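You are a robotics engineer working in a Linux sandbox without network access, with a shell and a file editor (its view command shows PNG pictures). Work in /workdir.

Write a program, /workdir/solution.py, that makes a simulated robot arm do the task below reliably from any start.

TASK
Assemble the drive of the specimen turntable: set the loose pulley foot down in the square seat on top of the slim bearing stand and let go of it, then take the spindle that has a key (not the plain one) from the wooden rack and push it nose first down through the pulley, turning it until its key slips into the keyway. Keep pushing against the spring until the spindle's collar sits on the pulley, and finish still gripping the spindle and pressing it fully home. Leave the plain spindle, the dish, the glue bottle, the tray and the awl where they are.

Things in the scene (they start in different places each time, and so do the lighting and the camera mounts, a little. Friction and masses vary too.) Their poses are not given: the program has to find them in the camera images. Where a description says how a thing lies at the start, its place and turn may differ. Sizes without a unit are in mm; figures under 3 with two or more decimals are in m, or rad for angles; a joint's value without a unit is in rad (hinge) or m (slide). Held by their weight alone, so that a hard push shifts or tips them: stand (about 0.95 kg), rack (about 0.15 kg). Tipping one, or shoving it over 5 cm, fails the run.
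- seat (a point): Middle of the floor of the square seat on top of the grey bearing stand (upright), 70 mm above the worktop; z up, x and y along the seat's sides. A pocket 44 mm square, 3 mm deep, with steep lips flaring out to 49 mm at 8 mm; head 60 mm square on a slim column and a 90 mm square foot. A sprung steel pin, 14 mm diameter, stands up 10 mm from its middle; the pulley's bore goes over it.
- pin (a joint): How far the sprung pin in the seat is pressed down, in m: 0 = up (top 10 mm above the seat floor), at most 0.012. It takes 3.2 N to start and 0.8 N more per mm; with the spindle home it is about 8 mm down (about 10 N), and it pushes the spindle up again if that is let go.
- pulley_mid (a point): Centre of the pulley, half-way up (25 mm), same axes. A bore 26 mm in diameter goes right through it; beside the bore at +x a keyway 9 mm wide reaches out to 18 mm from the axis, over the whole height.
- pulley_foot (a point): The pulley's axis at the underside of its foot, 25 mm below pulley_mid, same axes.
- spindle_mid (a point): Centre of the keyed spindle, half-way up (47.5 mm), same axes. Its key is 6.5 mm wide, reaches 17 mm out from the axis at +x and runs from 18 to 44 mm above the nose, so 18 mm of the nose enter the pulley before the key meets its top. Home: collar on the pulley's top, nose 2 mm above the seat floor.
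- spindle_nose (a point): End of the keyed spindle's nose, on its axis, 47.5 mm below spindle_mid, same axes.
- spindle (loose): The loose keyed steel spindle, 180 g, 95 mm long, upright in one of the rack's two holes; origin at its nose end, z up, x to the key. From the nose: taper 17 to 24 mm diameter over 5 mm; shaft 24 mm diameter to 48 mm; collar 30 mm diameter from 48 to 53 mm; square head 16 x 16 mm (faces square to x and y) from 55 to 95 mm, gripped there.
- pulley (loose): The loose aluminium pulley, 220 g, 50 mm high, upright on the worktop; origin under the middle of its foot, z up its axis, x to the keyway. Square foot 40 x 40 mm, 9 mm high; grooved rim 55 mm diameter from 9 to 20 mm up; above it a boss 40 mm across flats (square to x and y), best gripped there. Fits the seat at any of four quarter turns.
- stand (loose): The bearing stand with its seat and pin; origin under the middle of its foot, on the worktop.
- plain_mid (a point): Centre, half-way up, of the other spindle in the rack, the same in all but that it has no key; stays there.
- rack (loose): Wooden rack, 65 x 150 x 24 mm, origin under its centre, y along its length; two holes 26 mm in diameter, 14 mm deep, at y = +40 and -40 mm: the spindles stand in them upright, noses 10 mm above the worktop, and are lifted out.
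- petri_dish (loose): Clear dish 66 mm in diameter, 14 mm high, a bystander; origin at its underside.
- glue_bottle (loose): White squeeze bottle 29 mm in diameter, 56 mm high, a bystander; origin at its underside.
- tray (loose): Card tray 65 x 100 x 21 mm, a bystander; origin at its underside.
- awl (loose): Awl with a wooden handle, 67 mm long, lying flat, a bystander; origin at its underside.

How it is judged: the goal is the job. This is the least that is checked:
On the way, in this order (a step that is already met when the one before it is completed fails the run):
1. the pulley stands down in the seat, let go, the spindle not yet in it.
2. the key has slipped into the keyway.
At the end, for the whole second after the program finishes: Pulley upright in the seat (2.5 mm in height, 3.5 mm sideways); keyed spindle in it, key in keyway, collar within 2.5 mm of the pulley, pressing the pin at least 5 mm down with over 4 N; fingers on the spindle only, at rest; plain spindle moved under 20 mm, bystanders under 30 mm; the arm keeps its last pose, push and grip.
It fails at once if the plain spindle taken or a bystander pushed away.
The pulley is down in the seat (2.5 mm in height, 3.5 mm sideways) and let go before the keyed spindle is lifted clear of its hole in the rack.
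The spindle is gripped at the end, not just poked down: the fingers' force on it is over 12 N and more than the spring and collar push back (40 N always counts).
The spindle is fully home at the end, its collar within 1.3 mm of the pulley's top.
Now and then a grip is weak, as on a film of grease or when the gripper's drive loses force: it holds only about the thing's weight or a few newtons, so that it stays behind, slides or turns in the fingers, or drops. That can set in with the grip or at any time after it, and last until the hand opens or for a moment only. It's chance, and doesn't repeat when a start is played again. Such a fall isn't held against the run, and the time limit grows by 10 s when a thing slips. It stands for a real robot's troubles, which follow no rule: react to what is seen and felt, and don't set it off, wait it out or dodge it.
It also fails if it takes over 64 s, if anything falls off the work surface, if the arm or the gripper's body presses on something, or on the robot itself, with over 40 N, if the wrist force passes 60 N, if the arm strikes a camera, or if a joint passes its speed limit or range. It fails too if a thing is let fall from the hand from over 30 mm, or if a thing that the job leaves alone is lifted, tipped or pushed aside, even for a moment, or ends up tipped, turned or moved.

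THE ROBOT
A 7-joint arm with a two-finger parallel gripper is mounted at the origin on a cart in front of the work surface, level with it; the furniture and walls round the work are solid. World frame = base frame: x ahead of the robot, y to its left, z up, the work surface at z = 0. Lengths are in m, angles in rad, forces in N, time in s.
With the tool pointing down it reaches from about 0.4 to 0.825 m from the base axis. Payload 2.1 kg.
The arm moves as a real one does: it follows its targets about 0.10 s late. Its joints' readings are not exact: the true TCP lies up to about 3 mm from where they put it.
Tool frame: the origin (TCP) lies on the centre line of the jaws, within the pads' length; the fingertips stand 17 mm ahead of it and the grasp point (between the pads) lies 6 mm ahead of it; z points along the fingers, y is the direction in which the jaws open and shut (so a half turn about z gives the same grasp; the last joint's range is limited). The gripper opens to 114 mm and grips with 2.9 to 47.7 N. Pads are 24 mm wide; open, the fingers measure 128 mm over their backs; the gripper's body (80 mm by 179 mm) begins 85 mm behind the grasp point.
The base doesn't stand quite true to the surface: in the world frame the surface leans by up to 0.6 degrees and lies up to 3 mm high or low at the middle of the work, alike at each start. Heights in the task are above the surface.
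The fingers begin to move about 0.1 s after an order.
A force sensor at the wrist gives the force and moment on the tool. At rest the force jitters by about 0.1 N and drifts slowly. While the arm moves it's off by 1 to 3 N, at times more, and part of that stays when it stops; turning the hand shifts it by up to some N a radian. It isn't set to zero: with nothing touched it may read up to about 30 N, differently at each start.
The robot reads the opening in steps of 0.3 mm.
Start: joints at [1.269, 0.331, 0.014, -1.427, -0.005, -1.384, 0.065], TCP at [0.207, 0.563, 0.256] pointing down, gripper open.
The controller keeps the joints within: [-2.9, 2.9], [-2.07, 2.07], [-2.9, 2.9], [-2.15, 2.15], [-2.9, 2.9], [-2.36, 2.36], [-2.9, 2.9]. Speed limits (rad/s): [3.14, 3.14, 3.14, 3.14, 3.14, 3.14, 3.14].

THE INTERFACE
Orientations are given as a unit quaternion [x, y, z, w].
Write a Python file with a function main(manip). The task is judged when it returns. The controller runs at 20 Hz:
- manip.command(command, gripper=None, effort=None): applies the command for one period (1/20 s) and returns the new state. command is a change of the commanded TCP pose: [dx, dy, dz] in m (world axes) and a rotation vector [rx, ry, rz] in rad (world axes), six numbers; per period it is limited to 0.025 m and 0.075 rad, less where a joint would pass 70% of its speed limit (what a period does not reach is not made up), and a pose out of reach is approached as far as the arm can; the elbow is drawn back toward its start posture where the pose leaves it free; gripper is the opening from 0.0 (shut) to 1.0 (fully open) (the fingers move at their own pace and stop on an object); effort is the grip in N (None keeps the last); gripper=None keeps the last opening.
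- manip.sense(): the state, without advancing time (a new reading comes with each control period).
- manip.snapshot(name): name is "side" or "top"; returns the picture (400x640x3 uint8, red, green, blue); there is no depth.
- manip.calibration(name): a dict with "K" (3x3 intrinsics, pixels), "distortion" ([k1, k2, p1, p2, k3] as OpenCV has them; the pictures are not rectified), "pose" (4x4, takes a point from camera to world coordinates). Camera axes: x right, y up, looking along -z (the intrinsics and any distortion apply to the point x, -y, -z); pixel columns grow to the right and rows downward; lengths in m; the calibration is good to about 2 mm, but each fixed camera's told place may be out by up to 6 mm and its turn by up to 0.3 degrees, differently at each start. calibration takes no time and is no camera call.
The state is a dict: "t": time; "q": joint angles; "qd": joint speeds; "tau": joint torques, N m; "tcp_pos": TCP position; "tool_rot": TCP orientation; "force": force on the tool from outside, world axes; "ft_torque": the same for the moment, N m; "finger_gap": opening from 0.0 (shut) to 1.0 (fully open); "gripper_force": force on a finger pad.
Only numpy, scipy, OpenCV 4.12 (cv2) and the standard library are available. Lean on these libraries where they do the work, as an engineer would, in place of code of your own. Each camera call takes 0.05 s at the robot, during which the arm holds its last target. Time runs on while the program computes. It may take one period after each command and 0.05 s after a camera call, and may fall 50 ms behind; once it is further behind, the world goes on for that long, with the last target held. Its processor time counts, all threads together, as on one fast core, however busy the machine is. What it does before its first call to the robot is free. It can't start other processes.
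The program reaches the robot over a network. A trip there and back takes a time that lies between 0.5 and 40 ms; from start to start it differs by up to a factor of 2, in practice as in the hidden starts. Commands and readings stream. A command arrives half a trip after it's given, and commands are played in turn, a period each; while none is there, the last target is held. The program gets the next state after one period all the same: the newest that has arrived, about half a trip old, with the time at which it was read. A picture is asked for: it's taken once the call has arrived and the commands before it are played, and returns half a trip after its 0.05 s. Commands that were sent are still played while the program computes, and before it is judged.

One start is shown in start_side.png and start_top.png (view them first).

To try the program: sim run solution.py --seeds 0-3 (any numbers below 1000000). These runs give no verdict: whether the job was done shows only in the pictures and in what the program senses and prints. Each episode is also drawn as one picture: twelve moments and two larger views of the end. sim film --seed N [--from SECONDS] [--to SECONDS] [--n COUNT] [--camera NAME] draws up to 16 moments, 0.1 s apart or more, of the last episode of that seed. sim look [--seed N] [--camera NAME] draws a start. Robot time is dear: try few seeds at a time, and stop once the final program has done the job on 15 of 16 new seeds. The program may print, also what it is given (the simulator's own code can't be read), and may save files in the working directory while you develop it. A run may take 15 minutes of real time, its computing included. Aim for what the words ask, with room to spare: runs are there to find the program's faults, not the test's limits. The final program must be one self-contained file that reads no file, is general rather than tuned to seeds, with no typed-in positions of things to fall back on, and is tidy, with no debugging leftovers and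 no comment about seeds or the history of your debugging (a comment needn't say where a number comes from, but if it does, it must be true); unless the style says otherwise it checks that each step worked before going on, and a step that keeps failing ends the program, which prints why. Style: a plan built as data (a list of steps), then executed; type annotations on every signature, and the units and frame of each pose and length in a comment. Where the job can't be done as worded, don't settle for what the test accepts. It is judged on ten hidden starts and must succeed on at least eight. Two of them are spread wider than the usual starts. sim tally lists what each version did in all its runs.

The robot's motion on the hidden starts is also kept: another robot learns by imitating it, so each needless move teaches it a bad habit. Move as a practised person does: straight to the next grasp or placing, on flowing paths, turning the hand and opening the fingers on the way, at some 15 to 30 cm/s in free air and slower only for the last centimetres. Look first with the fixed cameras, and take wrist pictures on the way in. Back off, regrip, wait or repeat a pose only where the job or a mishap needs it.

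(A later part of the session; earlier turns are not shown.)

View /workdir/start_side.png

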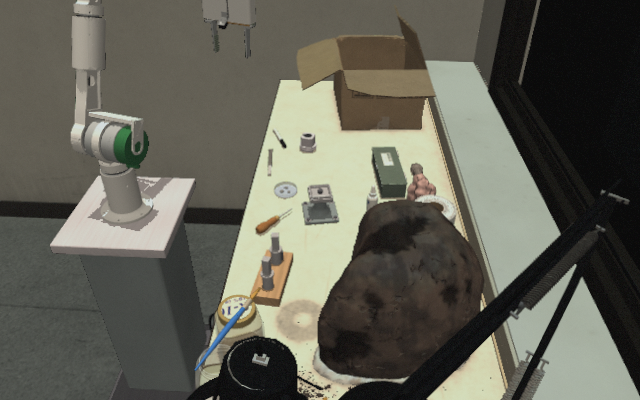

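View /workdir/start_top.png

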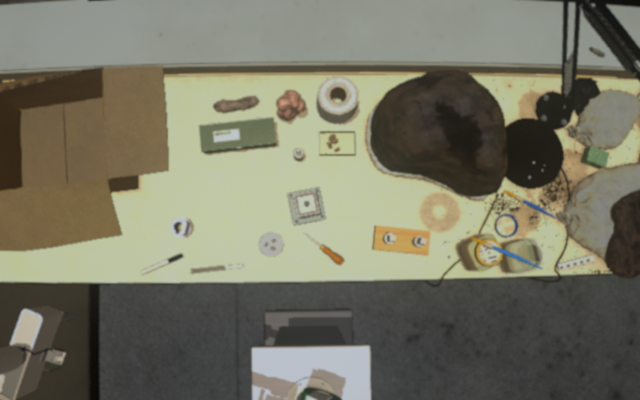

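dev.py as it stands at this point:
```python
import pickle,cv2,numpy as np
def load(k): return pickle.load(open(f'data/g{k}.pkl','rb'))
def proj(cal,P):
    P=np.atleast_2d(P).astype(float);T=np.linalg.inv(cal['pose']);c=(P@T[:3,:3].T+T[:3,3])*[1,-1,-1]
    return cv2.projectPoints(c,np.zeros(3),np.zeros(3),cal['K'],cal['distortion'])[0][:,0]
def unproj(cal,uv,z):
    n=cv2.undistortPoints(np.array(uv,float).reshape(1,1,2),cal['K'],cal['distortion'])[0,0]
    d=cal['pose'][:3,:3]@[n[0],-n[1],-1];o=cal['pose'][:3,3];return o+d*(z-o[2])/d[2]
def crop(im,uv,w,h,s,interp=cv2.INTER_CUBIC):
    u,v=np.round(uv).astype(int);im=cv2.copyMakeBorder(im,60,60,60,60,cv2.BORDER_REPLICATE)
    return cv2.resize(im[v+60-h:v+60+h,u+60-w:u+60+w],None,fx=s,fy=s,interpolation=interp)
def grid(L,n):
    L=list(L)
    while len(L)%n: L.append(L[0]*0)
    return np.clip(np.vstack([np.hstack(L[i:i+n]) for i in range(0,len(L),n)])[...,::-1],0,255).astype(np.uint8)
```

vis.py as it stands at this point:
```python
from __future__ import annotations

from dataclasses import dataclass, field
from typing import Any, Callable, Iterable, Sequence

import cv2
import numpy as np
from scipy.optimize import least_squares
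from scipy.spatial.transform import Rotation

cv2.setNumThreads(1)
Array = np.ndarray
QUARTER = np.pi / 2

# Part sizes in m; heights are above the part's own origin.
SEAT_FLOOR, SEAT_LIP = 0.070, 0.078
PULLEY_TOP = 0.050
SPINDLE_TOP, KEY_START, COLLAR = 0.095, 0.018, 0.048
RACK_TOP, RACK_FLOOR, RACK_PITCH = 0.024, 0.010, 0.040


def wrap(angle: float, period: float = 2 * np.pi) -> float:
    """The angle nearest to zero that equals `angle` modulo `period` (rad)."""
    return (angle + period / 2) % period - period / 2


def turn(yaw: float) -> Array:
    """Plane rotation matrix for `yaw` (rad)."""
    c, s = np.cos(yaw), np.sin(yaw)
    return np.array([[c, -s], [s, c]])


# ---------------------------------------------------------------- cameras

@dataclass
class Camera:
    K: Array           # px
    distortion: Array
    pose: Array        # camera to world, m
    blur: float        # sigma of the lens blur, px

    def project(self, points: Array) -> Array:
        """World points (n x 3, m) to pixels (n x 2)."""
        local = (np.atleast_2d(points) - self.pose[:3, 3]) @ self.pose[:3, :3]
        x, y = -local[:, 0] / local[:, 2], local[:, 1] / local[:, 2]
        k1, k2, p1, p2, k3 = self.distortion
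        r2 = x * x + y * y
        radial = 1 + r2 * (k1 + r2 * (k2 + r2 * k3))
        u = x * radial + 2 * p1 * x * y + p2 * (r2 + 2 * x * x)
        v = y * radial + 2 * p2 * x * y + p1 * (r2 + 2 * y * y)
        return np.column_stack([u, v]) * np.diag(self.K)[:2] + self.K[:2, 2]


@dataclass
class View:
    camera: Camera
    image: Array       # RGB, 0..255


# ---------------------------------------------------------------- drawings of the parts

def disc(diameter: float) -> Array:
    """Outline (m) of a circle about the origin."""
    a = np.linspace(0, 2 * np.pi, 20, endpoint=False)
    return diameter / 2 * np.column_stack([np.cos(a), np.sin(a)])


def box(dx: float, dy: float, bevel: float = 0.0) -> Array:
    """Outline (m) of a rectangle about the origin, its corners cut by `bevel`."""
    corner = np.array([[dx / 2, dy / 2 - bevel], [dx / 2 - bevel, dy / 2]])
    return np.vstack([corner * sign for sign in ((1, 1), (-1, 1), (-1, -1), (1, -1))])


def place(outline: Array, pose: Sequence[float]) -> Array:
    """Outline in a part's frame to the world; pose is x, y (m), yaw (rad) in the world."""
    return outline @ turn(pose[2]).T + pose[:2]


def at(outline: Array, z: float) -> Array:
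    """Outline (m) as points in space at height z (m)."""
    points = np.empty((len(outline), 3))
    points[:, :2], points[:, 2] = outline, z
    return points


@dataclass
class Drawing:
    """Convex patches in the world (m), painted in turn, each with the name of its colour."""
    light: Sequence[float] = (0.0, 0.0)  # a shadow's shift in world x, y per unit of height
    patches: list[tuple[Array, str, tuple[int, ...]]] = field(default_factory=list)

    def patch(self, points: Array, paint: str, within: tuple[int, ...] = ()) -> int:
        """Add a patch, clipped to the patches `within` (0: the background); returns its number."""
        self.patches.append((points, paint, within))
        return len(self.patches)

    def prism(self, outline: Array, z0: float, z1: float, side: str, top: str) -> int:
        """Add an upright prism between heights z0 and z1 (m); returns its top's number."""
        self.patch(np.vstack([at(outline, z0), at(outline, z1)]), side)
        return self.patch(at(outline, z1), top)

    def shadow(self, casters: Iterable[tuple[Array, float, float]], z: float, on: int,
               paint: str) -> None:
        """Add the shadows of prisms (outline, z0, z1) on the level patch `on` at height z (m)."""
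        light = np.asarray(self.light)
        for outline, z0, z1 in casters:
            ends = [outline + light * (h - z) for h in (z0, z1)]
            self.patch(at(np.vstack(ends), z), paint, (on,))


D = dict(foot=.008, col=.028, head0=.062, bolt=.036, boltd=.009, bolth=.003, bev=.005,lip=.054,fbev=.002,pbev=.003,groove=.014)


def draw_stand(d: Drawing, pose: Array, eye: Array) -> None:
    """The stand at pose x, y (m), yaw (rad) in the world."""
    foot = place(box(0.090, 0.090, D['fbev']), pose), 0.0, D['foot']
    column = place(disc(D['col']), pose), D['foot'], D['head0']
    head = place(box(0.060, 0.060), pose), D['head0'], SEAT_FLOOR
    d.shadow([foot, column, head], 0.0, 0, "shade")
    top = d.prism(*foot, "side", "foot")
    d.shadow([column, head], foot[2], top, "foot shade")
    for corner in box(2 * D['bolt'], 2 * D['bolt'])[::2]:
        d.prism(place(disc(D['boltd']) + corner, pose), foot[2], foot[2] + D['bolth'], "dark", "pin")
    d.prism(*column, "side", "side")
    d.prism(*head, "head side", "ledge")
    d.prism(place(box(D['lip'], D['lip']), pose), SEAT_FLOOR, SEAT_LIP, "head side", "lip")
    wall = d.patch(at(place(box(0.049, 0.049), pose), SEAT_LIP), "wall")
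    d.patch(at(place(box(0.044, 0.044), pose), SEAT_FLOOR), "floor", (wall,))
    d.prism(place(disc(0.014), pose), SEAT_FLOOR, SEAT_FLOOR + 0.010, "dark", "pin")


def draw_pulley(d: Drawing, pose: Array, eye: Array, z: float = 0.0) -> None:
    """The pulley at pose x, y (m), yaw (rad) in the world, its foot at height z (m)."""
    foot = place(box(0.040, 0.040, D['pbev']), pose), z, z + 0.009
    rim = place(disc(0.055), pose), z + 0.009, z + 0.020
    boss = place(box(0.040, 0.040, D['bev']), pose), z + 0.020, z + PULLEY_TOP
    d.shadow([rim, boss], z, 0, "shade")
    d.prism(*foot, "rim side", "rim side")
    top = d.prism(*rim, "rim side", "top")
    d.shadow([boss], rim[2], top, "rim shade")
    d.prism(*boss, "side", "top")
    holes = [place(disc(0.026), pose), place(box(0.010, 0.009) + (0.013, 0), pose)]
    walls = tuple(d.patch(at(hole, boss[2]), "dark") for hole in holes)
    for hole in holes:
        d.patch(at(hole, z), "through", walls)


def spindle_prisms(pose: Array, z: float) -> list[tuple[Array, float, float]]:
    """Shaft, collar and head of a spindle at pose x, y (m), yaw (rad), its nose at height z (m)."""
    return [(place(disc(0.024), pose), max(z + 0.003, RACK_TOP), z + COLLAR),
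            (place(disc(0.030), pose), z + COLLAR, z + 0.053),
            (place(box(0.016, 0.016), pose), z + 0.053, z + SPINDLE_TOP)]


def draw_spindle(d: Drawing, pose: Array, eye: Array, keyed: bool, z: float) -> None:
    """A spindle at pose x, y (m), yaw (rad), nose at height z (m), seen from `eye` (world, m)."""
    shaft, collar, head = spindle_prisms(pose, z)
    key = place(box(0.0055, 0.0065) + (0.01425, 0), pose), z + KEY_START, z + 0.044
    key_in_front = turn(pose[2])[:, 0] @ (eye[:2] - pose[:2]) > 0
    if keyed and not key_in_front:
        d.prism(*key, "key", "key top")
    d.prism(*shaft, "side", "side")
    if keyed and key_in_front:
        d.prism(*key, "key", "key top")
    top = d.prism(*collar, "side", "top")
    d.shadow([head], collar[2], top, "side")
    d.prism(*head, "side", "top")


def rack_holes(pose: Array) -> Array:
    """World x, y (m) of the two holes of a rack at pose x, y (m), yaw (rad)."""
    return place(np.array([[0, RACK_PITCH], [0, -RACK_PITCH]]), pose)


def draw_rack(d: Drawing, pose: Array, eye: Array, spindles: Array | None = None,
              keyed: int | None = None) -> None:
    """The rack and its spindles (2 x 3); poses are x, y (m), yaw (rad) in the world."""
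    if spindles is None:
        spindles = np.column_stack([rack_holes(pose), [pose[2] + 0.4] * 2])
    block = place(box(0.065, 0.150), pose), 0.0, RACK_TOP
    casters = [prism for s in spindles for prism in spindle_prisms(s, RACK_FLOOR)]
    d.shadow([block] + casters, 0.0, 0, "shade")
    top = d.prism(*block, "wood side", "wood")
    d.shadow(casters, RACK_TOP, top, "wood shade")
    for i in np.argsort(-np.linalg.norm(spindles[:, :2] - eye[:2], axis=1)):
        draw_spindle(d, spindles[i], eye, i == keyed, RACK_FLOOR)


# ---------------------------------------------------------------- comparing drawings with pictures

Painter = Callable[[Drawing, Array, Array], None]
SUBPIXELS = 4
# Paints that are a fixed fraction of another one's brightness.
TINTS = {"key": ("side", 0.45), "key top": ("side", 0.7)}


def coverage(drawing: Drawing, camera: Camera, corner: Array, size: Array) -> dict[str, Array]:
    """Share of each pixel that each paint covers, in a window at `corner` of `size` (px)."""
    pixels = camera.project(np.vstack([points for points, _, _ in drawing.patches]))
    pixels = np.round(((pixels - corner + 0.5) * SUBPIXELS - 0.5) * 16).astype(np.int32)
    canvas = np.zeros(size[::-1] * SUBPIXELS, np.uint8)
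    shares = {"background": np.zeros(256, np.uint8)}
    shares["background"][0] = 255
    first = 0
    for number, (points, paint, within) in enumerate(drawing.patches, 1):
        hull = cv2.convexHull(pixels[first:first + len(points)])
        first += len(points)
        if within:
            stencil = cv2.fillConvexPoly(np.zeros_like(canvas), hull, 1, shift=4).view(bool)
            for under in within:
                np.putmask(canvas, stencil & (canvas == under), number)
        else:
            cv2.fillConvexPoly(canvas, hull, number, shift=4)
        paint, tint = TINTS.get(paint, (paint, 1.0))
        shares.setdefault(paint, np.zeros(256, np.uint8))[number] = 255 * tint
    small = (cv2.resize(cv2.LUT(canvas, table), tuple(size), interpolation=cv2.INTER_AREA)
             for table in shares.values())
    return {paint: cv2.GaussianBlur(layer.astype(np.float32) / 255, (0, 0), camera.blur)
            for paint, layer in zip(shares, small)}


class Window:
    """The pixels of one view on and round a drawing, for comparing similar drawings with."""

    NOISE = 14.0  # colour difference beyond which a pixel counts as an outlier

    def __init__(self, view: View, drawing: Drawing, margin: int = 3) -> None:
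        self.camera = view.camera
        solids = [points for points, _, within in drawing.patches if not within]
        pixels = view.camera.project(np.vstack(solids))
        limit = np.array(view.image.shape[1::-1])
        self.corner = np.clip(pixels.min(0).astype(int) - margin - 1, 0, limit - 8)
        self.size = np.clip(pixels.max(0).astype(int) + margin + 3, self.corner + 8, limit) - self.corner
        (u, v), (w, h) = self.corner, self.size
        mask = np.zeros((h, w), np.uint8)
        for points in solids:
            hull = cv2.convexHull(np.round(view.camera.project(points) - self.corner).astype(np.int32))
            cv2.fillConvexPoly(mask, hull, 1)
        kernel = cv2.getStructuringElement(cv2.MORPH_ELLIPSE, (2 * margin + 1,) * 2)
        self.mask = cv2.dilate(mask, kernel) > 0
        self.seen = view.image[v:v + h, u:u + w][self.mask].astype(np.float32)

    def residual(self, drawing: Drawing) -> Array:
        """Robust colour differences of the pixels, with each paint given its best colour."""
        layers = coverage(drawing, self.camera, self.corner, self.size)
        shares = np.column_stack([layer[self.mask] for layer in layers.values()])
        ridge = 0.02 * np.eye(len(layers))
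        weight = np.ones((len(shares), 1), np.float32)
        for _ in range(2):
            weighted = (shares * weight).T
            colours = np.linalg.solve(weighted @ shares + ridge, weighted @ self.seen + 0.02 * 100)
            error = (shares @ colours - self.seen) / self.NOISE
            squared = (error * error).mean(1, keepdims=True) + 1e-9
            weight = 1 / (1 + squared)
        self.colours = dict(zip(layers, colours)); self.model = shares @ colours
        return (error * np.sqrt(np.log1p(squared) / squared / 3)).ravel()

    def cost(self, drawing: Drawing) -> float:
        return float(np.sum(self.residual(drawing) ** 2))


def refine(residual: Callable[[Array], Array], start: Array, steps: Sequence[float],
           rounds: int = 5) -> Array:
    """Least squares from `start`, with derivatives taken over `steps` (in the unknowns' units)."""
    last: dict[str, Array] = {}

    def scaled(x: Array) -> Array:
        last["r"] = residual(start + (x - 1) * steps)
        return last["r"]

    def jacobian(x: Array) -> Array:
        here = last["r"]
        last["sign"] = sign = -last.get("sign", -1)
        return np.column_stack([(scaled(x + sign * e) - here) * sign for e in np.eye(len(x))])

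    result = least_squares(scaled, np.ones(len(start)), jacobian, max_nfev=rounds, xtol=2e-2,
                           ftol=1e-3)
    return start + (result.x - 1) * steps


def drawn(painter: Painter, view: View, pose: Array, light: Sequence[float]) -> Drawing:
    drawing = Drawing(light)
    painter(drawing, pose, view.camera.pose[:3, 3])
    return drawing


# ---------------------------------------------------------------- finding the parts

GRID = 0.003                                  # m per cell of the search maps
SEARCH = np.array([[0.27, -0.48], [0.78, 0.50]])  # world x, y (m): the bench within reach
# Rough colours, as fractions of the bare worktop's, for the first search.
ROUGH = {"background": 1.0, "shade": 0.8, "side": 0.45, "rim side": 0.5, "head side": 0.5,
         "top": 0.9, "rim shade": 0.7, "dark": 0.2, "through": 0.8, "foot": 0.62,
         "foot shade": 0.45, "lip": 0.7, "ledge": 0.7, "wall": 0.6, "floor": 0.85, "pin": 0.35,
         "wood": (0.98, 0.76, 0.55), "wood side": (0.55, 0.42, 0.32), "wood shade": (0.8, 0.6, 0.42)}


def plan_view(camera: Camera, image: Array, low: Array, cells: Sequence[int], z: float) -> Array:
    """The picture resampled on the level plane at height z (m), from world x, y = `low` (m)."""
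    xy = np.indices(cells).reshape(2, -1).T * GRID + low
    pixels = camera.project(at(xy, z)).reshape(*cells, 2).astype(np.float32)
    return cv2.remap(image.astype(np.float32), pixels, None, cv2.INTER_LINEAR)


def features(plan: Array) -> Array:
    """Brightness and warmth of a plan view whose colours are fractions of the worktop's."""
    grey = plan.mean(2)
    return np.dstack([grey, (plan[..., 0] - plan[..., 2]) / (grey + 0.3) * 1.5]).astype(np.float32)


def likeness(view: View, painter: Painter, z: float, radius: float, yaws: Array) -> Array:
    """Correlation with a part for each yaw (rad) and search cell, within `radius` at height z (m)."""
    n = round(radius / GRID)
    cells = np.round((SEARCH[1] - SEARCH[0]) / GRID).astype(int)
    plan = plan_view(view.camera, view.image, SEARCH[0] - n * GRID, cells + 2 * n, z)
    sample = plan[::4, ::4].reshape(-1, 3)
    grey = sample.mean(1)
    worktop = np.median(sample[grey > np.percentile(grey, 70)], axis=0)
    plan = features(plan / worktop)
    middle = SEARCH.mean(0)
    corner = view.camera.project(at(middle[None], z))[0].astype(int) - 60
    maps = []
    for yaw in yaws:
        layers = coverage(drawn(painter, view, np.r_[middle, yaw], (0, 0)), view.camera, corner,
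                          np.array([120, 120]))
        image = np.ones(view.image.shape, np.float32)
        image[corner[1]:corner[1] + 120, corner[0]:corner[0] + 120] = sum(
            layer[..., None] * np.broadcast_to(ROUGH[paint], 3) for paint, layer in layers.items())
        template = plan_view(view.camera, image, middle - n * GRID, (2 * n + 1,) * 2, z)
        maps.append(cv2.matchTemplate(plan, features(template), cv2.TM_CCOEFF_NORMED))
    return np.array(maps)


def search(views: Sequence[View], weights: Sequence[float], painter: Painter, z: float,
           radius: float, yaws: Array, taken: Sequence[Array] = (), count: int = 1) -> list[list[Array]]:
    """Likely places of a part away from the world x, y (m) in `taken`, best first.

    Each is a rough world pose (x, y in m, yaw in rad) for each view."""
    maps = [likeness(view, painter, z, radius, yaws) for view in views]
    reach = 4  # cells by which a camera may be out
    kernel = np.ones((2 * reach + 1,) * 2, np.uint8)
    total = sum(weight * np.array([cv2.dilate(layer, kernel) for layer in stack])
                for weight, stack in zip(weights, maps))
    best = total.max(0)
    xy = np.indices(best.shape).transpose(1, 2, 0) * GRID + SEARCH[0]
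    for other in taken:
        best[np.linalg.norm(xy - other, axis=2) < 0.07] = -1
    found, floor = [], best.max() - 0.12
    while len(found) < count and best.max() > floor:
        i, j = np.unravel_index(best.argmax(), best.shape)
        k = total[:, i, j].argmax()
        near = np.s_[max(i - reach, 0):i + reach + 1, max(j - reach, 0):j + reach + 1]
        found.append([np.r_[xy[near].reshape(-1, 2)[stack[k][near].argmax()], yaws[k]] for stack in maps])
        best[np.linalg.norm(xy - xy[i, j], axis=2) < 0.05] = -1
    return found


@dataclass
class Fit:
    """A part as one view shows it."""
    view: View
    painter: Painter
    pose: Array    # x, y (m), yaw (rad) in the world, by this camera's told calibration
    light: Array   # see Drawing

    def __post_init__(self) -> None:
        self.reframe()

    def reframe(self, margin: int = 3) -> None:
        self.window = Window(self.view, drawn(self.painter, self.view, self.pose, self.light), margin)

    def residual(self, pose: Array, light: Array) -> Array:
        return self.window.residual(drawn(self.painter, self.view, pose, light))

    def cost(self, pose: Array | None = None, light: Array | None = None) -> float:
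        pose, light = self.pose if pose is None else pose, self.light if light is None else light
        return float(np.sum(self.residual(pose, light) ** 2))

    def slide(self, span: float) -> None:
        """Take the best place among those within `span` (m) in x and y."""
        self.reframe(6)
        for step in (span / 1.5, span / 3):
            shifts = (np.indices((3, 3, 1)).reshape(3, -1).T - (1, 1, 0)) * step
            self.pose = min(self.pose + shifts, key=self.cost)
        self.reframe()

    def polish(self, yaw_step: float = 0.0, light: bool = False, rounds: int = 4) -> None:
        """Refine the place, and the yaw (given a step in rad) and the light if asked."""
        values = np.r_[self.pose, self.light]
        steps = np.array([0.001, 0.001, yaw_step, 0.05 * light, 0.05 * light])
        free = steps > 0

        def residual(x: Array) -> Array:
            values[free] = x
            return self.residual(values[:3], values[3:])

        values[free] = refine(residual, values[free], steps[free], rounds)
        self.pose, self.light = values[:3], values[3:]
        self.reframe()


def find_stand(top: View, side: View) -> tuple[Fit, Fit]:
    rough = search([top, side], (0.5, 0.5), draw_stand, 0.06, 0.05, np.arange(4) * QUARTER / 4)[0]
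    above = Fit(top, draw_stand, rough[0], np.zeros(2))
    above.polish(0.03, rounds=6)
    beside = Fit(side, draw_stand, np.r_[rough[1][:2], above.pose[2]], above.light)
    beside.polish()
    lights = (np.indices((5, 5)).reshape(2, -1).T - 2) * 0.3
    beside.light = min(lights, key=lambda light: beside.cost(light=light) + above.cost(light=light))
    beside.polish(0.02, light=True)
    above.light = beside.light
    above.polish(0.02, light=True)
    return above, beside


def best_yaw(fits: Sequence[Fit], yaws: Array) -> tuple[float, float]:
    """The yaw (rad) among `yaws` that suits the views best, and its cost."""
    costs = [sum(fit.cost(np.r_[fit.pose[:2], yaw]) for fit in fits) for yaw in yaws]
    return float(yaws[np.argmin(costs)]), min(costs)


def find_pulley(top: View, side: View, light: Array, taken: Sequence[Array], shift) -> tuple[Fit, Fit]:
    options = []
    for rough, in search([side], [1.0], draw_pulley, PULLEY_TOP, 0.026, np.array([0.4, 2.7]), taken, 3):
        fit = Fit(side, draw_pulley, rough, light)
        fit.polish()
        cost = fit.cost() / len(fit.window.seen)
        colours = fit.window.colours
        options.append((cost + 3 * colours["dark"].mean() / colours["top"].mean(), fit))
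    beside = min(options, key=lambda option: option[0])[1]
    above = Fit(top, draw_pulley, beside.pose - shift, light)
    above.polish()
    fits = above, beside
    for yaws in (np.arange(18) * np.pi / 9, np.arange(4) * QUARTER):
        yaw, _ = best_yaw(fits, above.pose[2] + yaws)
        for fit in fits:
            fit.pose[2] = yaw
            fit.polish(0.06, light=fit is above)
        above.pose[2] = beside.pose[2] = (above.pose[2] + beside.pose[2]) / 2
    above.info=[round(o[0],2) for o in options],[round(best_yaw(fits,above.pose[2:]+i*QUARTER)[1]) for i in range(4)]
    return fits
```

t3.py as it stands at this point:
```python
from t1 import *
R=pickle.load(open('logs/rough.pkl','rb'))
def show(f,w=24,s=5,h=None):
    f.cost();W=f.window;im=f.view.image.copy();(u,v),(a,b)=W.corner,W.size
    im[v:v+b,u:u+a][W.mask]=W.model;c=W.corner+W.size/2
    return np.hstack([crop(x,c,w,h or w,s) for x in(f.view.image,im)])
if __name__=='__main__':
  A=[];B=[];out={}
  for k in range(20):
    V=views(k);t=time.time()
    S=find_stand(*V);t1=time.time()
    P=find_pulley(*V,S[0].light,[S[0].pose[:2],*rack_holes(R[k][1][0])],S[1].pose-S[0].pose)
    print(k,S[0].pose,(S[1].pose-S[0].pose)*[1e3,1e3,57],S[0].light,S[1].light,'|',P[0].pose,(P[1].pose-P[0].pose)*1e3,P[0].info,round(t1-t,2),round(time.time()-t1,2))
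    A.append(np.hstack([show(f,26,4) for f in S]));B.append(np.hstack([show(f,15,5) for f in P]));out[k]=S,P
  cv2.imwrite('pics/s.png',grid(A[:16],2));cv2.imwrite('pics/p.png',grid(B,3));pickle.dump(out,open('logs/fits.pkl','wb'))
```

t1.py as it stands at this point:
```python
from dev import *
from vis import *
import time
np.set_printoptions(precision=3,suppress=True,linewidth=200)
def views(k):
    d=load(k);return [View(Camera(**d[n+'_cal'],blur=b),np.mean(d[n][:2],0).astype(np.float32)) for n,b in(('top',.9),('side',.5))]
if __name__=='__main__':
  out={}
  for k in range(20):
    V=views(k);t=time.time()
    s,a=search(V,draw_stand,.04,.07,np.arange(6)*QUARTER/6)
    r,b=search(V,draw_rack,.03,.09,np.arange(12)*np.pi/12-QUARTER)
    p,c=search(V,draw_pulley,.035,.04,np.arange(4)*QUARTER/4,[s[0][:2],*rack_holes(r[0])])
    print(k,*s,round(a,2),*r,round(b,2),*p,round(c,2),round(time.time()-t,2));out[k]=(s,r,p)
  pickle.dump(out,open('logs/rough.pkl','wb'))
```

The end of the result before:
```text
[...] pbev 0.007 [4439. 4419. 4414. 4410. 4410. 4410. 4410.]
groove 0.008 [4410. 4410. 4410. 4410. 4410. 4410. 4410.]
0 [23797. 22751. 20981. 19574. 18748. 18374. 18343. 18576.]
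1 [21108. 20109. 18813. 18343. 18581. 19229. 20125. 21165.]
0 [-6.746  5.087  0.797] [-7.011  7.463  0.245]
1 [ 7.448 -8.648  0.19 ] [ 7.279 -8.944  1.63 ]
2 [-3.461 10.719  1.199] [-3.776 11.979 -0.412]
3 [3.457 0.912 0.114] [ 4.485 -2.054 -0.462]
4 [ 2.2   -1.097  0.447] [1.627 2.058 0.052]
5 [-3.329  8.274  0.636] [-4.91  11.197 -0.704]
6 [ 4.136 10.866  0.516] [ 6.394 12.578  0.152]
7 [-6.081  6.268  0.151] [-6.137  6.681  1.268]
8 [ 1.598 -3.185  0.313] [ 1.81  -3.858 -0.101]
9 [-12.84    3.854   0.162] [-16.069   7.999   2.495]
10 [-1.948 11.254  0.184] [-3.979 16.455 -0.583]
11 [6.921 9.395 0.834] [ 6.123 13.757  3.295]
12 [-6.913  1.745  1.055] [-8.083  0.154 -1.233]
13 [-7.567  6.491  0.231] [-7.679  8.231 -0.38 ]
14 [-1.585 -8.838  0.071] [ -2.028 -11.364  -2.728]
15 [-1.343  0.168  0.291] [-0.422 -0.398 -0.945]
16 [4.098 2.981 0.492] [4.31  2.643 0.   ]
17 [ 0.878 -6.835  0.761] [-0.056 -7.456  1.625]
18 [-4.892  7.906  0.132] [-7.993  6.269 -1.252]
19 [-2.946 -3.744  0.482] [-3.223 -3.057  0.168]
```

```bash
cd /workdir; python - <<'E'
s=open('vis.py').read()
s=s.replace("D = dict(foot=.008, col=.028, head0=.062, bolt=.036, boltd=.009, bolth=.003, bev=.005,lip=.054,fbev=.002,pbev=.003,groove=.014)\n\n\n","")
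for k,v in dict(foot='0.008',col='0.032',head0='0.060',boltd='0.008',bolth='0.005',bev='0.006',lip='0.054',fbev='0.003',pbev='0.005').items(): s=s.replace(f"D['{k}']",v)
s=s.replace("2 * D['bolt']","0.072")
s=s.replace('''    def __init__(self, view: View, drawing: Drawing, margin: int = 3) -> None:
        self.camera = view.camera
        solids = [points for points, _, within in drawing.patches if not within]
        pixels = view.camera.project(np.vstack(solids))
''','''    def __init__(self, view: View, shown: Sequence[Array], hidden: Sequence[Array], margin: int) -> None:
        """Takes the pixels within `margin` (px) of the convex solids `shown`, but not `hidden`."""
        self.camera = view.camera
        pixels = view.camera.project(np.vstack(shown))
''')
a=s.index("        mask = np.zeros((h, w), np.uint8)");b=s.index("        self.seen =")
s=s[:a]+'''        self.mask = self.silhouette(shown, margin) & ~self.silhouette(hidden, 1)
'''+s[b:]
s=s.replace('''    def residual(self, drawing: Drawing) -> Array:''','''    def silhouette(self, solids: Sequence[Array], margin: int) -> Array:
        mask = np.zeros(self.size[::-1], np.uint8)
        for points in solids:
            pixels = np.round(self.camera.project(points) - self.corner).astype(np.int32)
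            cv2.fillConvexPoly(mask, cv2.convexHull(pixels), 1)
        return cv2.dilate(mask, cv2.getStructuringElement(cv2.MORPH_ELLIPSE, (2 * margin + 1,) * 2)) > 0

    def residual(self, drawing: Drawing) -> Array:''')
s=s.replace('''    def prism(self''','''    def solids(self) -> list[Array]:
        """The patches that make up the outline of what is drawn."""
        return [points for points, _, within in self.patches if not within]

    def prism(self''')
s=s.replace('''    light: Array   # see Drawing
''','''    light: Array   # see Drawing
    hidden: Sequence[Array] = ()    # solids that stand in front of it
    outline: Painter | None = None  # draws the part alone, if `painter` adds its surroundings
''')
s=s.replace("        self.window = Window(self.view, drawn(self.painter, self.view, self.pose, self.light), margin)\n","""        self.solids = drawn(self.outline or self.painter, self.view, self.pose, self.light).solids()
        self.window = Window(self.view, self.solids, self.hidden, margin)
""")
a=s.index("    def slide(");b=s.index("    def polish(")
s=s[:a]+s[b:]
s=s[:s.index("def best_yaw")]+'''def shift_together(fits: Sequence[Fit], shifts: Array) -> None:
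    """Move all the views' poses by the shift (x, y in m, yaw in rad) that suits them best."""
    best = min(shifts, key=lambda shift: sum(fit.cost(fit.pose + shift) for fit in fits))
    for fit in fits:
        fit.pose = fit.pose + best
        fit.reframe()


def turns(count: int, span: float) -> Array:
    """Pose shifts of `count` even turns over `span` (rad)."""
    return np.outer(np.arange(count) * span / count, (0, 0, 1))


def mean_yaw(fits: Sequence[Fit]) -> float:
    return float(np.mean([fit.pose[2] for fit in fits]))


def find_pulley(stand: Sequence[Fit], taken: Sequence[Array]) -> tuple[Fit, Fit]:
    top, side = (fit.view for fit in stand)
    disagreement = (stand[1].pose - stand[0].pose) * (1, 1, 0)
    around = (np.indices((3, 3, 1)).reshape(3, -1).T - (1, 1, 0)) * (0.002, 0.004, 0)
    options = []
    for rough, in search([side], [1.0], draw_pulley, PULLEY_TOP, 0.026, np.array([0.4, 2.7]), taken, 3):
        behind_stand = rough[1] > stand[1].pose[1]
        fits = (Fit(top, draw_pulley, rough - disagreement, stand[0].light),
                Fit(side, draw_pulley, rough, stand[1].light, stand[1].solids if behind_stand else ()))
        shift_together(fits, around)
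        misfit = sum(fit.cost() / len(fit.window.seen) for fit in fits)
        colours = fits[1].window.colours
        options.append((misfit + 3 * colours["dark"].mean() / colours["top"].mean(), fits))
    fits = min(options, key=lambda option: option[0])[1]
    shift_together(fits[:1], around)
    for shifts in (turns(16, 2 * np.pi), turns(4, 2 * np.pi)):
        shift_together(fits, shifts)
        for fit in fits:
            fit.polish(0.06, light=fit is fits[0])
    fits[0].info=[round(float(o[0]),2) for o in options],[round(sum(f.cost(f.pose+t) for f in fits)) for t in turns(4,2*np.pi)]
    return fits


def find_rack(stand: Sequence[Fit]) -> tuple[Fit, Fit]:
    top, side = (fit.view for fit in stand)
    rough, = search([top], [1.0], draw_rack, RACK_TOP, 0.075, np.arange(10) * np.pi / 10 - QUARTER)[0]
    above = Fit(top, draw_rack, rough, stand[0].light)
    above.polish(0.02, rounds=6)
    above.polish(0.02, light=True, rounds=3)
    beside = Fit(side, draw_rack, above.pose + (stand[1].pose - stand[0].pose) * (1, 1, 0), above.light)
    beside.polish(rounds=5)
    return above, beside


def spindle_fit(rack: Fit, spindles: Array, hole: int, keyed: bool) -> Fit:
    """One of the `spindles` (2 x 3 world poses, m and rad) against the rack and its neighbour."""
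    def among_the_rest(d: Drawing, pose: Array, eye: Array) -> None:
        poses = spindles.copy()
        poses[hole] = pose
        draw_rack(d, rack.pose, eye, poses, hole if keyed else None)

    def alone(d: Drawing, pose: Array, eye: Array) -> None:
        draw_spindle(d, pose, eye, False, RACK_FLOOR)

    return Fit(rack.view, among_the_rest, spindles[hole].copy(), rack.light, outline=alone)


def find_spindles(rack: Sequence[Fit]):
    poses = [np.column_stack([rack_holes(fit.pose), np.zeros(2)]) for fit in rack]
    plain=[]
    for hole in np.argsort(poses[1][:, 1]):
        fits = [spindle_fit(fit, both, hole, False) for fit, both in zip(rack, poses)]
        shift_together(fits, turns(6, QUARTER))
        for fit, both in zip(fits, poses):
            fit.polish(0.12, rounds=4)
            both[hole] = fit.pose
    res=[]
    for hole in range(2):
        f0 = [spindle_fit(fit, both, hole, False) for fit, both in zip(rack, poses)]
        f1 = [spindle_fit(fit, both, hole, True) for fit, both in zip(rack, poses)]
        ys=np.arange(24)*np.pi/12-np.pi
        c0=np.array([[f.cost(np.r_[f.pose[:2],y]) for y in ys[:6]] for f in f0])
        c1=np.array([[f.cost(np.r_[f.pose[:2],y]) for y in ys] for f in f1])
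        res.append((f0,f1,c0,c1))
    return poses,res
'''
s=s.replace("    grey = plan.mean(2)\n    return np.dstack([grey,","    grey = plan.mean(2)\n    return np.dstack([np.maximum(grey, 0.3),")
open('vis.py','w').write(s)
E
sed -i "s/('top',.9),('side',.5)/('top',.85),('side',.6)/" t1.py
cat > t5.py <<'E'
from t3 import *
A=[];B=[]
for k in range(20):
    V=views(k);t=time.time()
    S=find_stand(*V);t1=time.time()
    K=find_rack(S);t2=time.time()
    P=find_pulley(S,[S[0].pose[:2],*rack_holes(K[0].pose)]);t3=time.time()
    poses,res=find_spindles(K)
    print(k,np.diff([t,t1,t2,t3,time.time()]).round(2),P[0].pose,P[0].info,K[0].pose,(K[1].pose-K[0].pose)[:2]*1e3)
    gs=[]
    for h,(f0,f1,c0,c1) in enumerate(res):
        g=c1.sum(0)-c0.sum(0).min();i=g.argmin();gs.append(g[i])
        print('   ',h,'off',*[((p[h,:2]-rack_holes(f.pose)[h])*1e3).round(1) for p,f in zip(poses,K)],'yaw',[round(wrap(p[h,2],QUARTER)*57.3) for p in poses],'key',i*15-180,round(g[i]),'byview',(c1-np.tile(c0,4))[:,i].round(),'quarters',g[(i+np.arange(1,4)*6)%24].round())
    h=np.argmin(gs);f1=res[h][1]
    for f in f1: f.pose[2]=res[h][3].sum(0).argmin()*np.pi/12-np.pi
    A.append(np.hstack([show(f,12,6,22) for f in f1]))
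cv2.imwrite('pics/s.png',grid(A,3))
E
OMP_NUM_THREADS=1 python t5.py
```

View /workdir/pics/s.png

```text
0 [0.49 0.35 0.25 0.38] [0.472 0.289 3.393] ([1.83], [280, 372, 389, 408]) [ 0.464 -0.091 -0.255] [-5.631  3.364]
    0 off [0.  0.1] [-0.   0.1] yaw [-15, -11] key 75 13 byview [13.  0.] quarters [ 89.  81. 115.]
    1 off [ 0.1 -0.3] [ 0.6 -0.2] yaw [39, 30] key -45 -38 byview [  0. -40.] quarters [ 47.  34. 124.]
1 [0.56 0.34 0.21 0.34] [0.451 0.236 6.159] ([2.13], [261, 392, 359, 329]) [ 0.475 -0.217  0.016] [ 6.863 -9.756]
    0 off [0. 0.] [ 0.1 -0.2] yaw [0, 0] key 0 -86 byview [-12. -74.] quarters [12. 62.  3.]
    1 off [ 0. -0.] [ 0.1 -0.7] yaw [-15, -13] key 75 15 byview [15.  0.] quarters [ 69.  77. 128.]
2 [0.45 0.36 0.18 0.33] [0.571 0.243 1.878] ([1.66], [242, 340, 340, 349]) [ 0.491 -0.109 -0.174] [-1.959  7.269]
    0 off [0.5 0.2] [0.  0.3] yaw [-26, -16] key 150 12 byview [-3. 15.] quarters [ 68. 118.  19.]
    1 off [0.6 0.2] [ 0.3 -0.9] yaw [5, 5] key 0 -63 byview [ 10. -73.] quarters [  7. 117.  81.]
3 [0.42 0.32 0.21 0.38] [0.482 0.301 5.507] ([1.74], [272, 388, 373, 325]) [ 0.555 -0.134  0.012] [2.422 2.504]
    0 off [-0.3  0.1] [ 0.3 -0.1] yaw [39, 26] key -45 0 byview [ 1. -7.] quarters [  2.  56. 109.]
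    1 off [-0.6 -0.6] [ 0. -0.] yaw [-24, -15] key 75 17 byview [17.  0.] quarters [142.  64. 100.]
4 [0.45 0.32 0.21 0.34] [0.566 0.197 7.294] ([1.76], [208, 311, 286, 315]) [ 0.469 -0.239 -0.009] [ 3.958 -3.91 ]
    0 off [ 0.1 -0.3] [ 0.1 -0.2] yaw [-15, -8] key -15 -62 byview [-12. -49.] quarters [26. 88.  3.]
    1 off [-0.9  0.1] [-0.1 -0.3] yaw [5, 5] key 90 30 byview [30.  0.] quarters [138.  84. 121.]
5 [0.47 0.4  0.24 0.35] [0.482 0.212 7.555] ([1.54], [287, 399, 380, 406]) [ 0.379 -0.212 -0.139] [-3.271  2.725]
    0 off [-0.4 -0.6] [-0.   0.3] yaw [-44, -43] key 135 23 byview [23.  0.] quarters [112.  27.  54.]
    1 off [-0.1 -0.6] [ 0.4 -0.1] yaw [16, 19] key 15 -59 byview [  5. -64.] quarters [  8. 141.  31.]
6 [0.43 0.35 0.22 0.4 ] [0.463 0.337 3.52 ] ([1.48], [205, 263, 315, 328]) [ 0.383 -0.285  0.176] [3.413 9.789]
    0 off [ 0.1 -0.4] [0. 0.] yaw [11, 15] key -75 -2 byview [ 0. -2.] quarters [125.  11.  95.]
    1 off [ 0.4 -0.1] [-0.4 -0. ] yaw [32, 30] key 30 -76 byview [-14. -63.] quarters [ 17. 122.  75.]
7 [0.44 0.4  0.23 0.4 ] [0.473 0.302 7.375] ([1.74], [204, 327, 298, 323]) [ 0.402 -0.161 -0.11 ] [-6.725  5.181]
    0 off [0. 0.] [0.7 0.2] yaw [0, -2] key 0 -58 byview [ -6. -52.] quarters [12. 44. 61.]
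    1 off [-0.2 -0.1] [ 0.1 -0.5] yaw [38, 28] key 120 25 byview [25.  0.] quarters [142.  68. 112.]
8 [0.52 0.39 0.26 0.41] [0.499 0.223 6.14 ] ([2.07], [229, 394, 344, 308]) [ 0.446 -0.201 -0.124] [ 1.952 -3.309]
    0 off [-0.   0.2] [ 0.3 -0.3] yaw [-11, -5] key -15 -36 byview [ -7. -37.] quarters [ 29.  84. 109.]
    1 off [-0.3 -0.4] [ 0.1 -0.5] yaw [7, 9] key 105 12 byview [12.  0.] quarters [154.  93. 131.]
9 [0.54 0.42 0.23 0.41] [0.466 0.305 8.643] ([2.35], [264, 371, 391, 412]) [ 0.405 -0.274 -0.222] [-11.119   1.542]
    0 off [ 0.1 -0. ] [ 0.  -0.2] yaw [10, 11] key 105 -1 byview [-1.  0.] quarters [115.  80. 160.]
    1 off [0.2 0.2] [ 1.2 -0.6] yaw [12, 11] key 15 -41 byview [ -8. -33.] quarters [  6. 106.  78.]
10 [0.55 0.4  0.25 0.41] [0.508 0.286 8.537] ([2.56], [184, 250, 284, 296]) [ 0.431 -0.253 -0.079] [-2.772  6.522]
    0 off [-0.2 -1.4] [0.2 0.3] yaw [34, 28] key 120 12 byview [12.  0.] quarters [ 61. 103.  20.]
    1 off [-0.3 -1. ] [ 0.2 -0.5] yaw [35, 29] key 120 25 byview [25.  0.] quarters [142.  94.  32.]
11 [0.58 0.39 0.26 0.41] [0.554 0.263 0.678] ([2.58], [138, 221, 204, 230]) [ 0.4   -0.271  0.005] [8.023 5.586]
    0 off [-0.  -0.1] [-0.3  0.9] yaw [16, 22] key 30 -63 byview [-16. -47.] quarters [  6.  50. 108.]
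    1 off [0.2 0. ] [ 0.2 -0.4] yaw [5, 5] key 90 6 byview [6. 0.] quarters [108.  75. 161.]
12 [0.54 0.38 0.21 0.34] [0.555 0.178 1.839] ([1.56], [245, 333, 354, 390]) [ 0.517 -0.222  0.019] [-4.932 -0.122]
    0 off [0.1 0.5] [-0.1  0.2] yaw [-21, -13] key -105 3 byview [ 8. -5.] quarters [ 99.   5. 113.]
    1 off [0. 0.] [ 0.5 -0.1] yaw [0, -1] key 0 -63 byview [ -1. -62.] quarters [  1. 140.  56.]
13 [0.44 0.34 0.23 0.35] [0.561 0.278 0.609] ([1.68], [277, 406, 378, 401]) [ 0.436 -0.164  0.156] [-7.806  4.082]
    0 off [0.5 0.2] [-0.1  1.2] yaw [18, 9] key -75 7 byview [7. 0.] quarters [97. 16. 87.]
    1 off [ 1.2 -0.5] [ 0.4 -0.4] yaw [9, 9] key 0 -88 byview [  3. -91.] quarters [16. 85. 75.]
14 [0.45 0.39 0.28 0.44] [0.535 0.172 4.41 ] ([2.03], [388, 439, 458, 435]) [ 0.42  -0.151 -0.221] [ -0.711 -10.051]
    0 off [-1.2 -0.1] [-0.8 -0.7] yaw [-12, -15] key -15 -60 byview [  5. -65.] quarters [-11. 109.  90.]
    1 off [-1.2 -0.3] [ 0.  -0.6] yaw [-25, -9] key 75 -15 byview [-15.   0.] quarters [120.  87.  66.]
15 [0.53 0.41 0.25 0.43] [0.467 0.187 8.591] ([1.67], [222, 296, 318, 355]) [ 0.487 -0.207  0.174] [-0.804 -0.644]
    0 off [ 0.2 -0.5] [ 0. -0.] yaw [35, 30] key -60 2 byview [2. 0.] quarters [ 11.   9. 130.]
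    1 off [ 0.1 -0.3] [-0.1 -0.7] yaw [-15, -18] key 75 13 byview [10.  0.] quarters [125.  88.  94.]
16 [0.55 0.42 0.23 0.39] [0.461 0.139 5.518] ([1.66], [289, 427, 401, 363]) [ 0.479 -0.192  0.103] [4.376 2.082]
    0 off [-0.  -0.4] [0.1 0.2] yaw [17, 16] key -75 0 byview [ 2. -1.] quarters [86.  6. 90.]
    1 off [ 0.1 -0.4] [ 0.1 -1.2] yaw [-42, -44] key 45 -15 byview [-20.   5.] quarters [12. 86. 40.]
17 [0.49 0.36 0.21 0.34] [0.473 0.223 7.355] ([1.4], [257, 328, 309, 326]) [ 0.37  -0.267  0.052] [ 2.086 -7.527]
    0 off [ 0.3 -0.4] [-0.3 -0.6] yaw [-40, 41] key -45 -65 byview [  3. -67.] quarters [69. 12. 21.]
    1 off [ 0.5 -0. ] [0. 0.] yaw [-18, -15] key 75 20 byview [20.  0.] quarters [ 70.  87. 144.]
18 [0.48 0.36 0.22 0.31] [0.427 0.315 4.366] ([2.31, 5.86], [489, 553, 593, 571]) [ 0.447 -0.254  0.121] [-5.556  2.645]
    0 off [-0.7 -0.3] [0. 0.] yaw [38, 30] key -45 -44 byview [ -4. -44.] quarters [ 20.  30. 103.]
    1 off [-0.9  0.3] [0. 0.] yaw [15, 15] key 105 22 byview [22.  0.] quarters [130.  82.  91.]
19 [0.43 0.34 0.2  0.35] [0.458 0.262 6.333] ([1.85], [212, 352, 311, 285]) [ 0.466 -0.167 -0.032] [-3.016 -6.184]
    0 off [0. 0.] [0.1 0.2] yaw [0, 6] key 0 -51 byview [  1. -52.] quarters [ 8. 59.  5.]
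    1 off [-0.  -0.3] [ 0.3 -0.8] yaw [34, 28] key 120 12 byview [12.  0.] quarters [145.  71.  56.]
```

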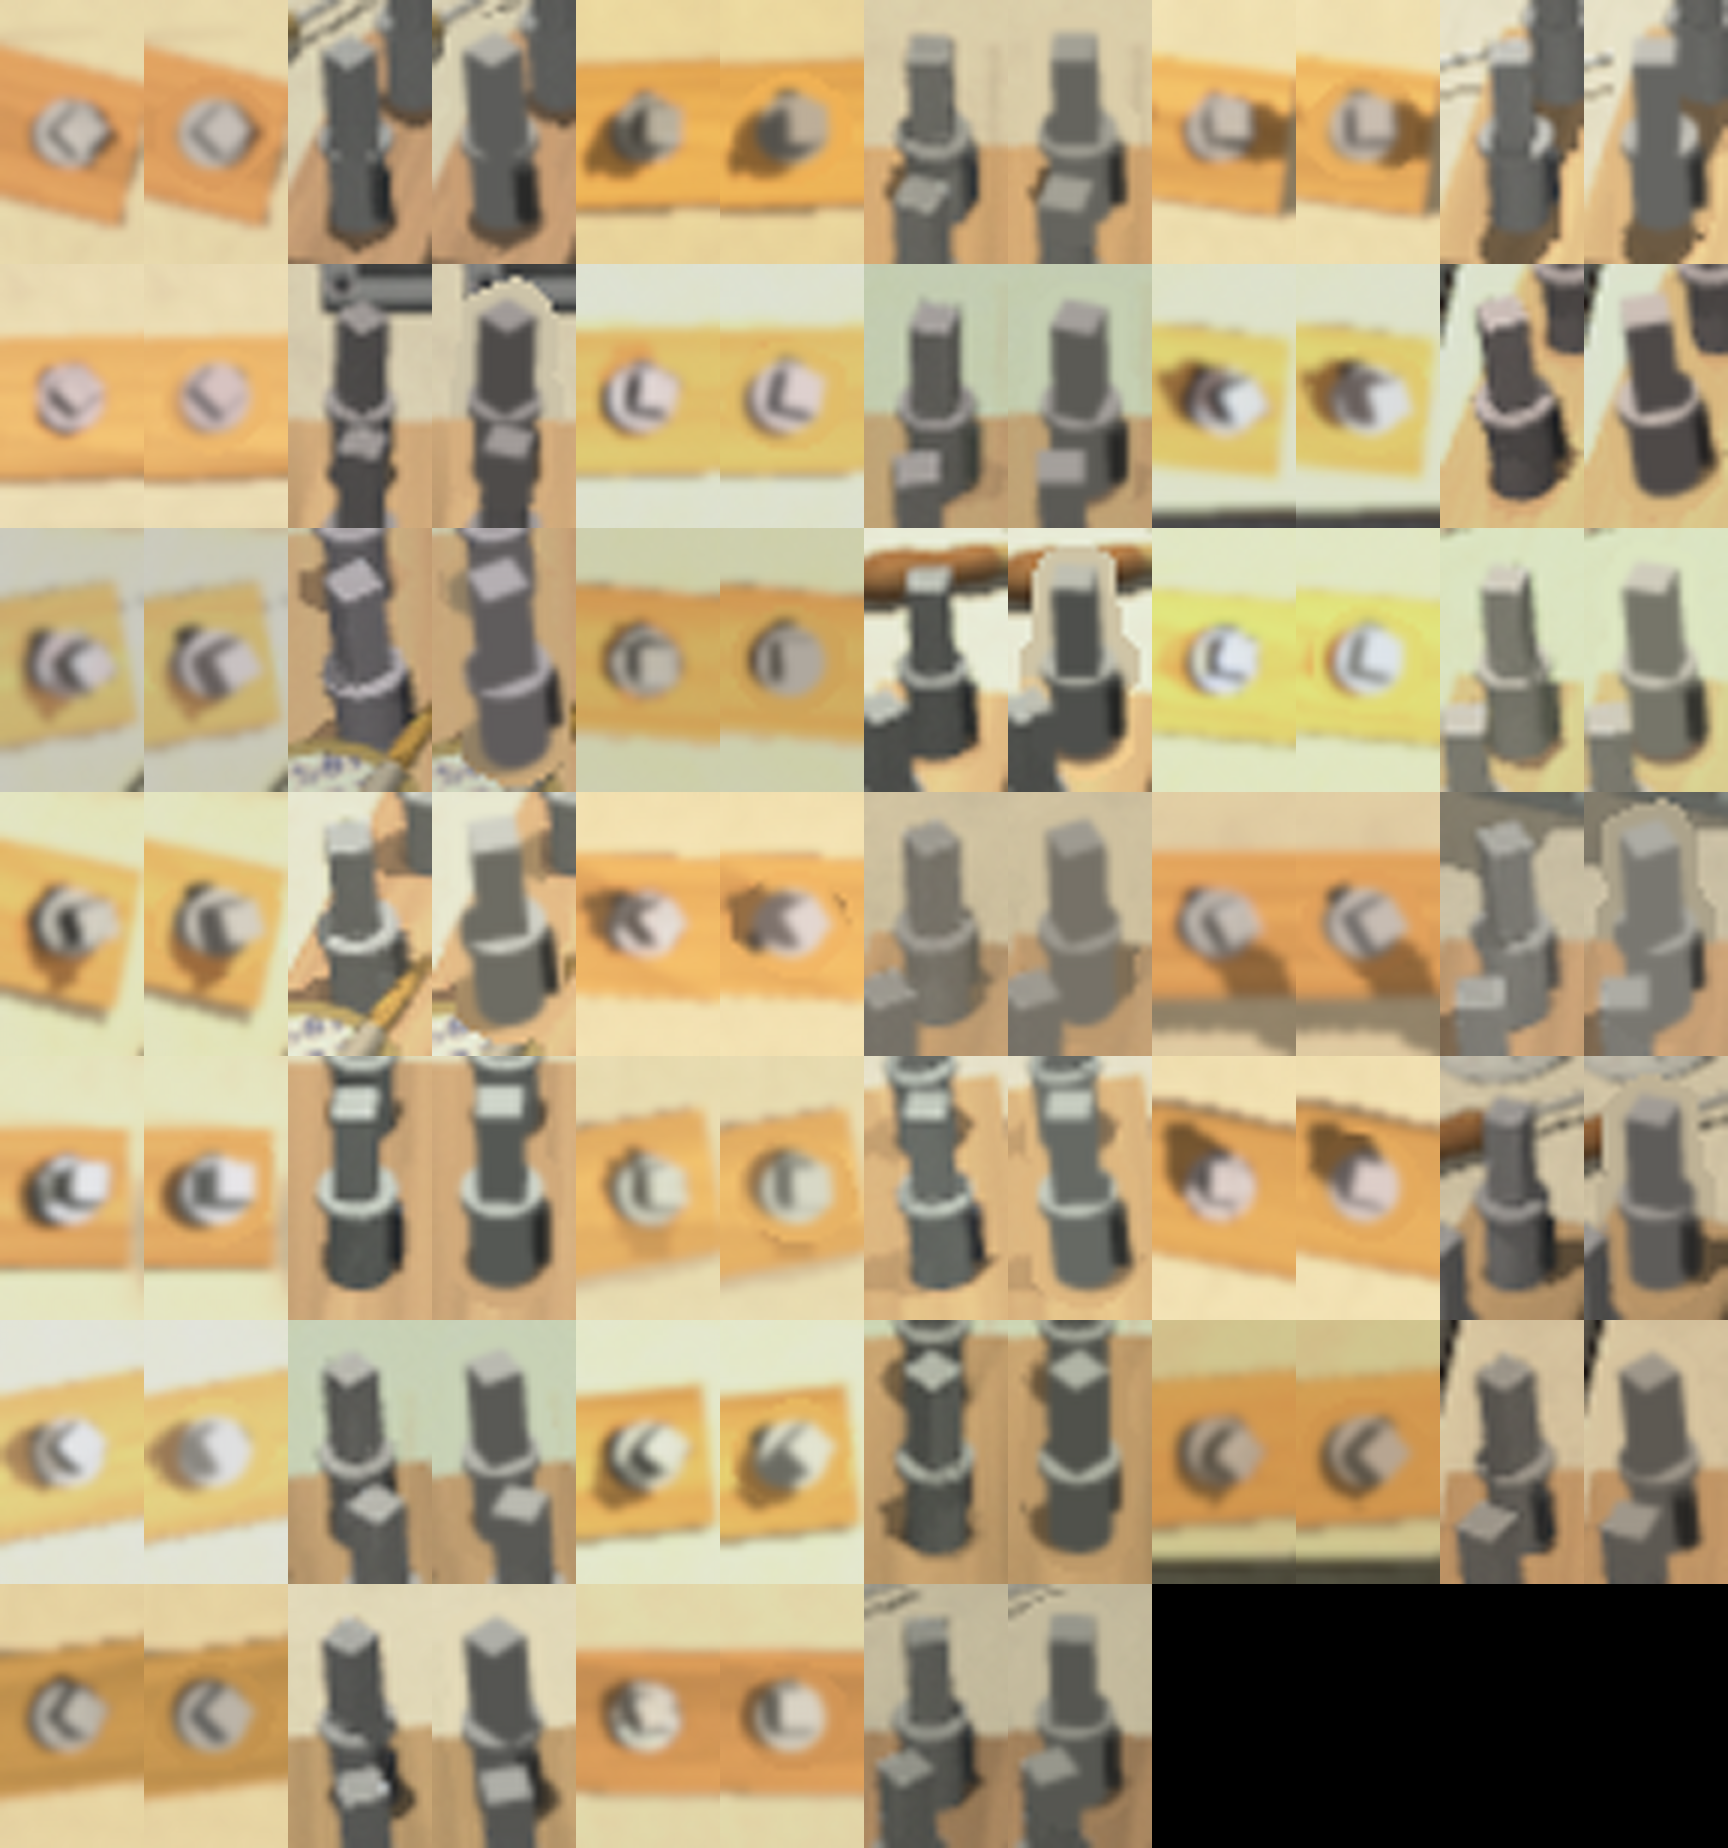

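```bash
cd /workdir; mkdir -p looks; time (for s in 0 $(seq 100 179); do for c in side top; do p=$(sim look --seed $s --camera $c | sed 's/picture: //'); mv $p looks/${s}_$c.png; done; done); sim tally; python - <<'E'
from dev import *
d=load(0)
for n in('side','top'):
    a=cv2.imread(f'looks/0_{n}.png')[...,::-1].astype(float);print(a.shape,np.abs(a-d[n][0]).mean())
E
```

```text
version 1, grab.py: 2 runs, on seeds 0-1; peak wrist force 0 N, highest fall 0 mm, largest shift of a thing to be left alone 0 mm
version 2, grab.py: 18 runs, on seeds 2-19; peak wrist force 0 N, highest fall 0 mm, largest shift of a thing to be left alone 0 mm
version 3, probe.py: 1 runs, on seeds 0; peak wrist force 14 N, highest fall 0 mm, largest shift of a thing to be left alone 0 mm
The program as it stands hasn't run.
(400, 640, 3) 0.0
(400, 640, 3) 0.47236197916666667

real	5m57.960s
user	0m5.262s
sys	0m1.330s
```

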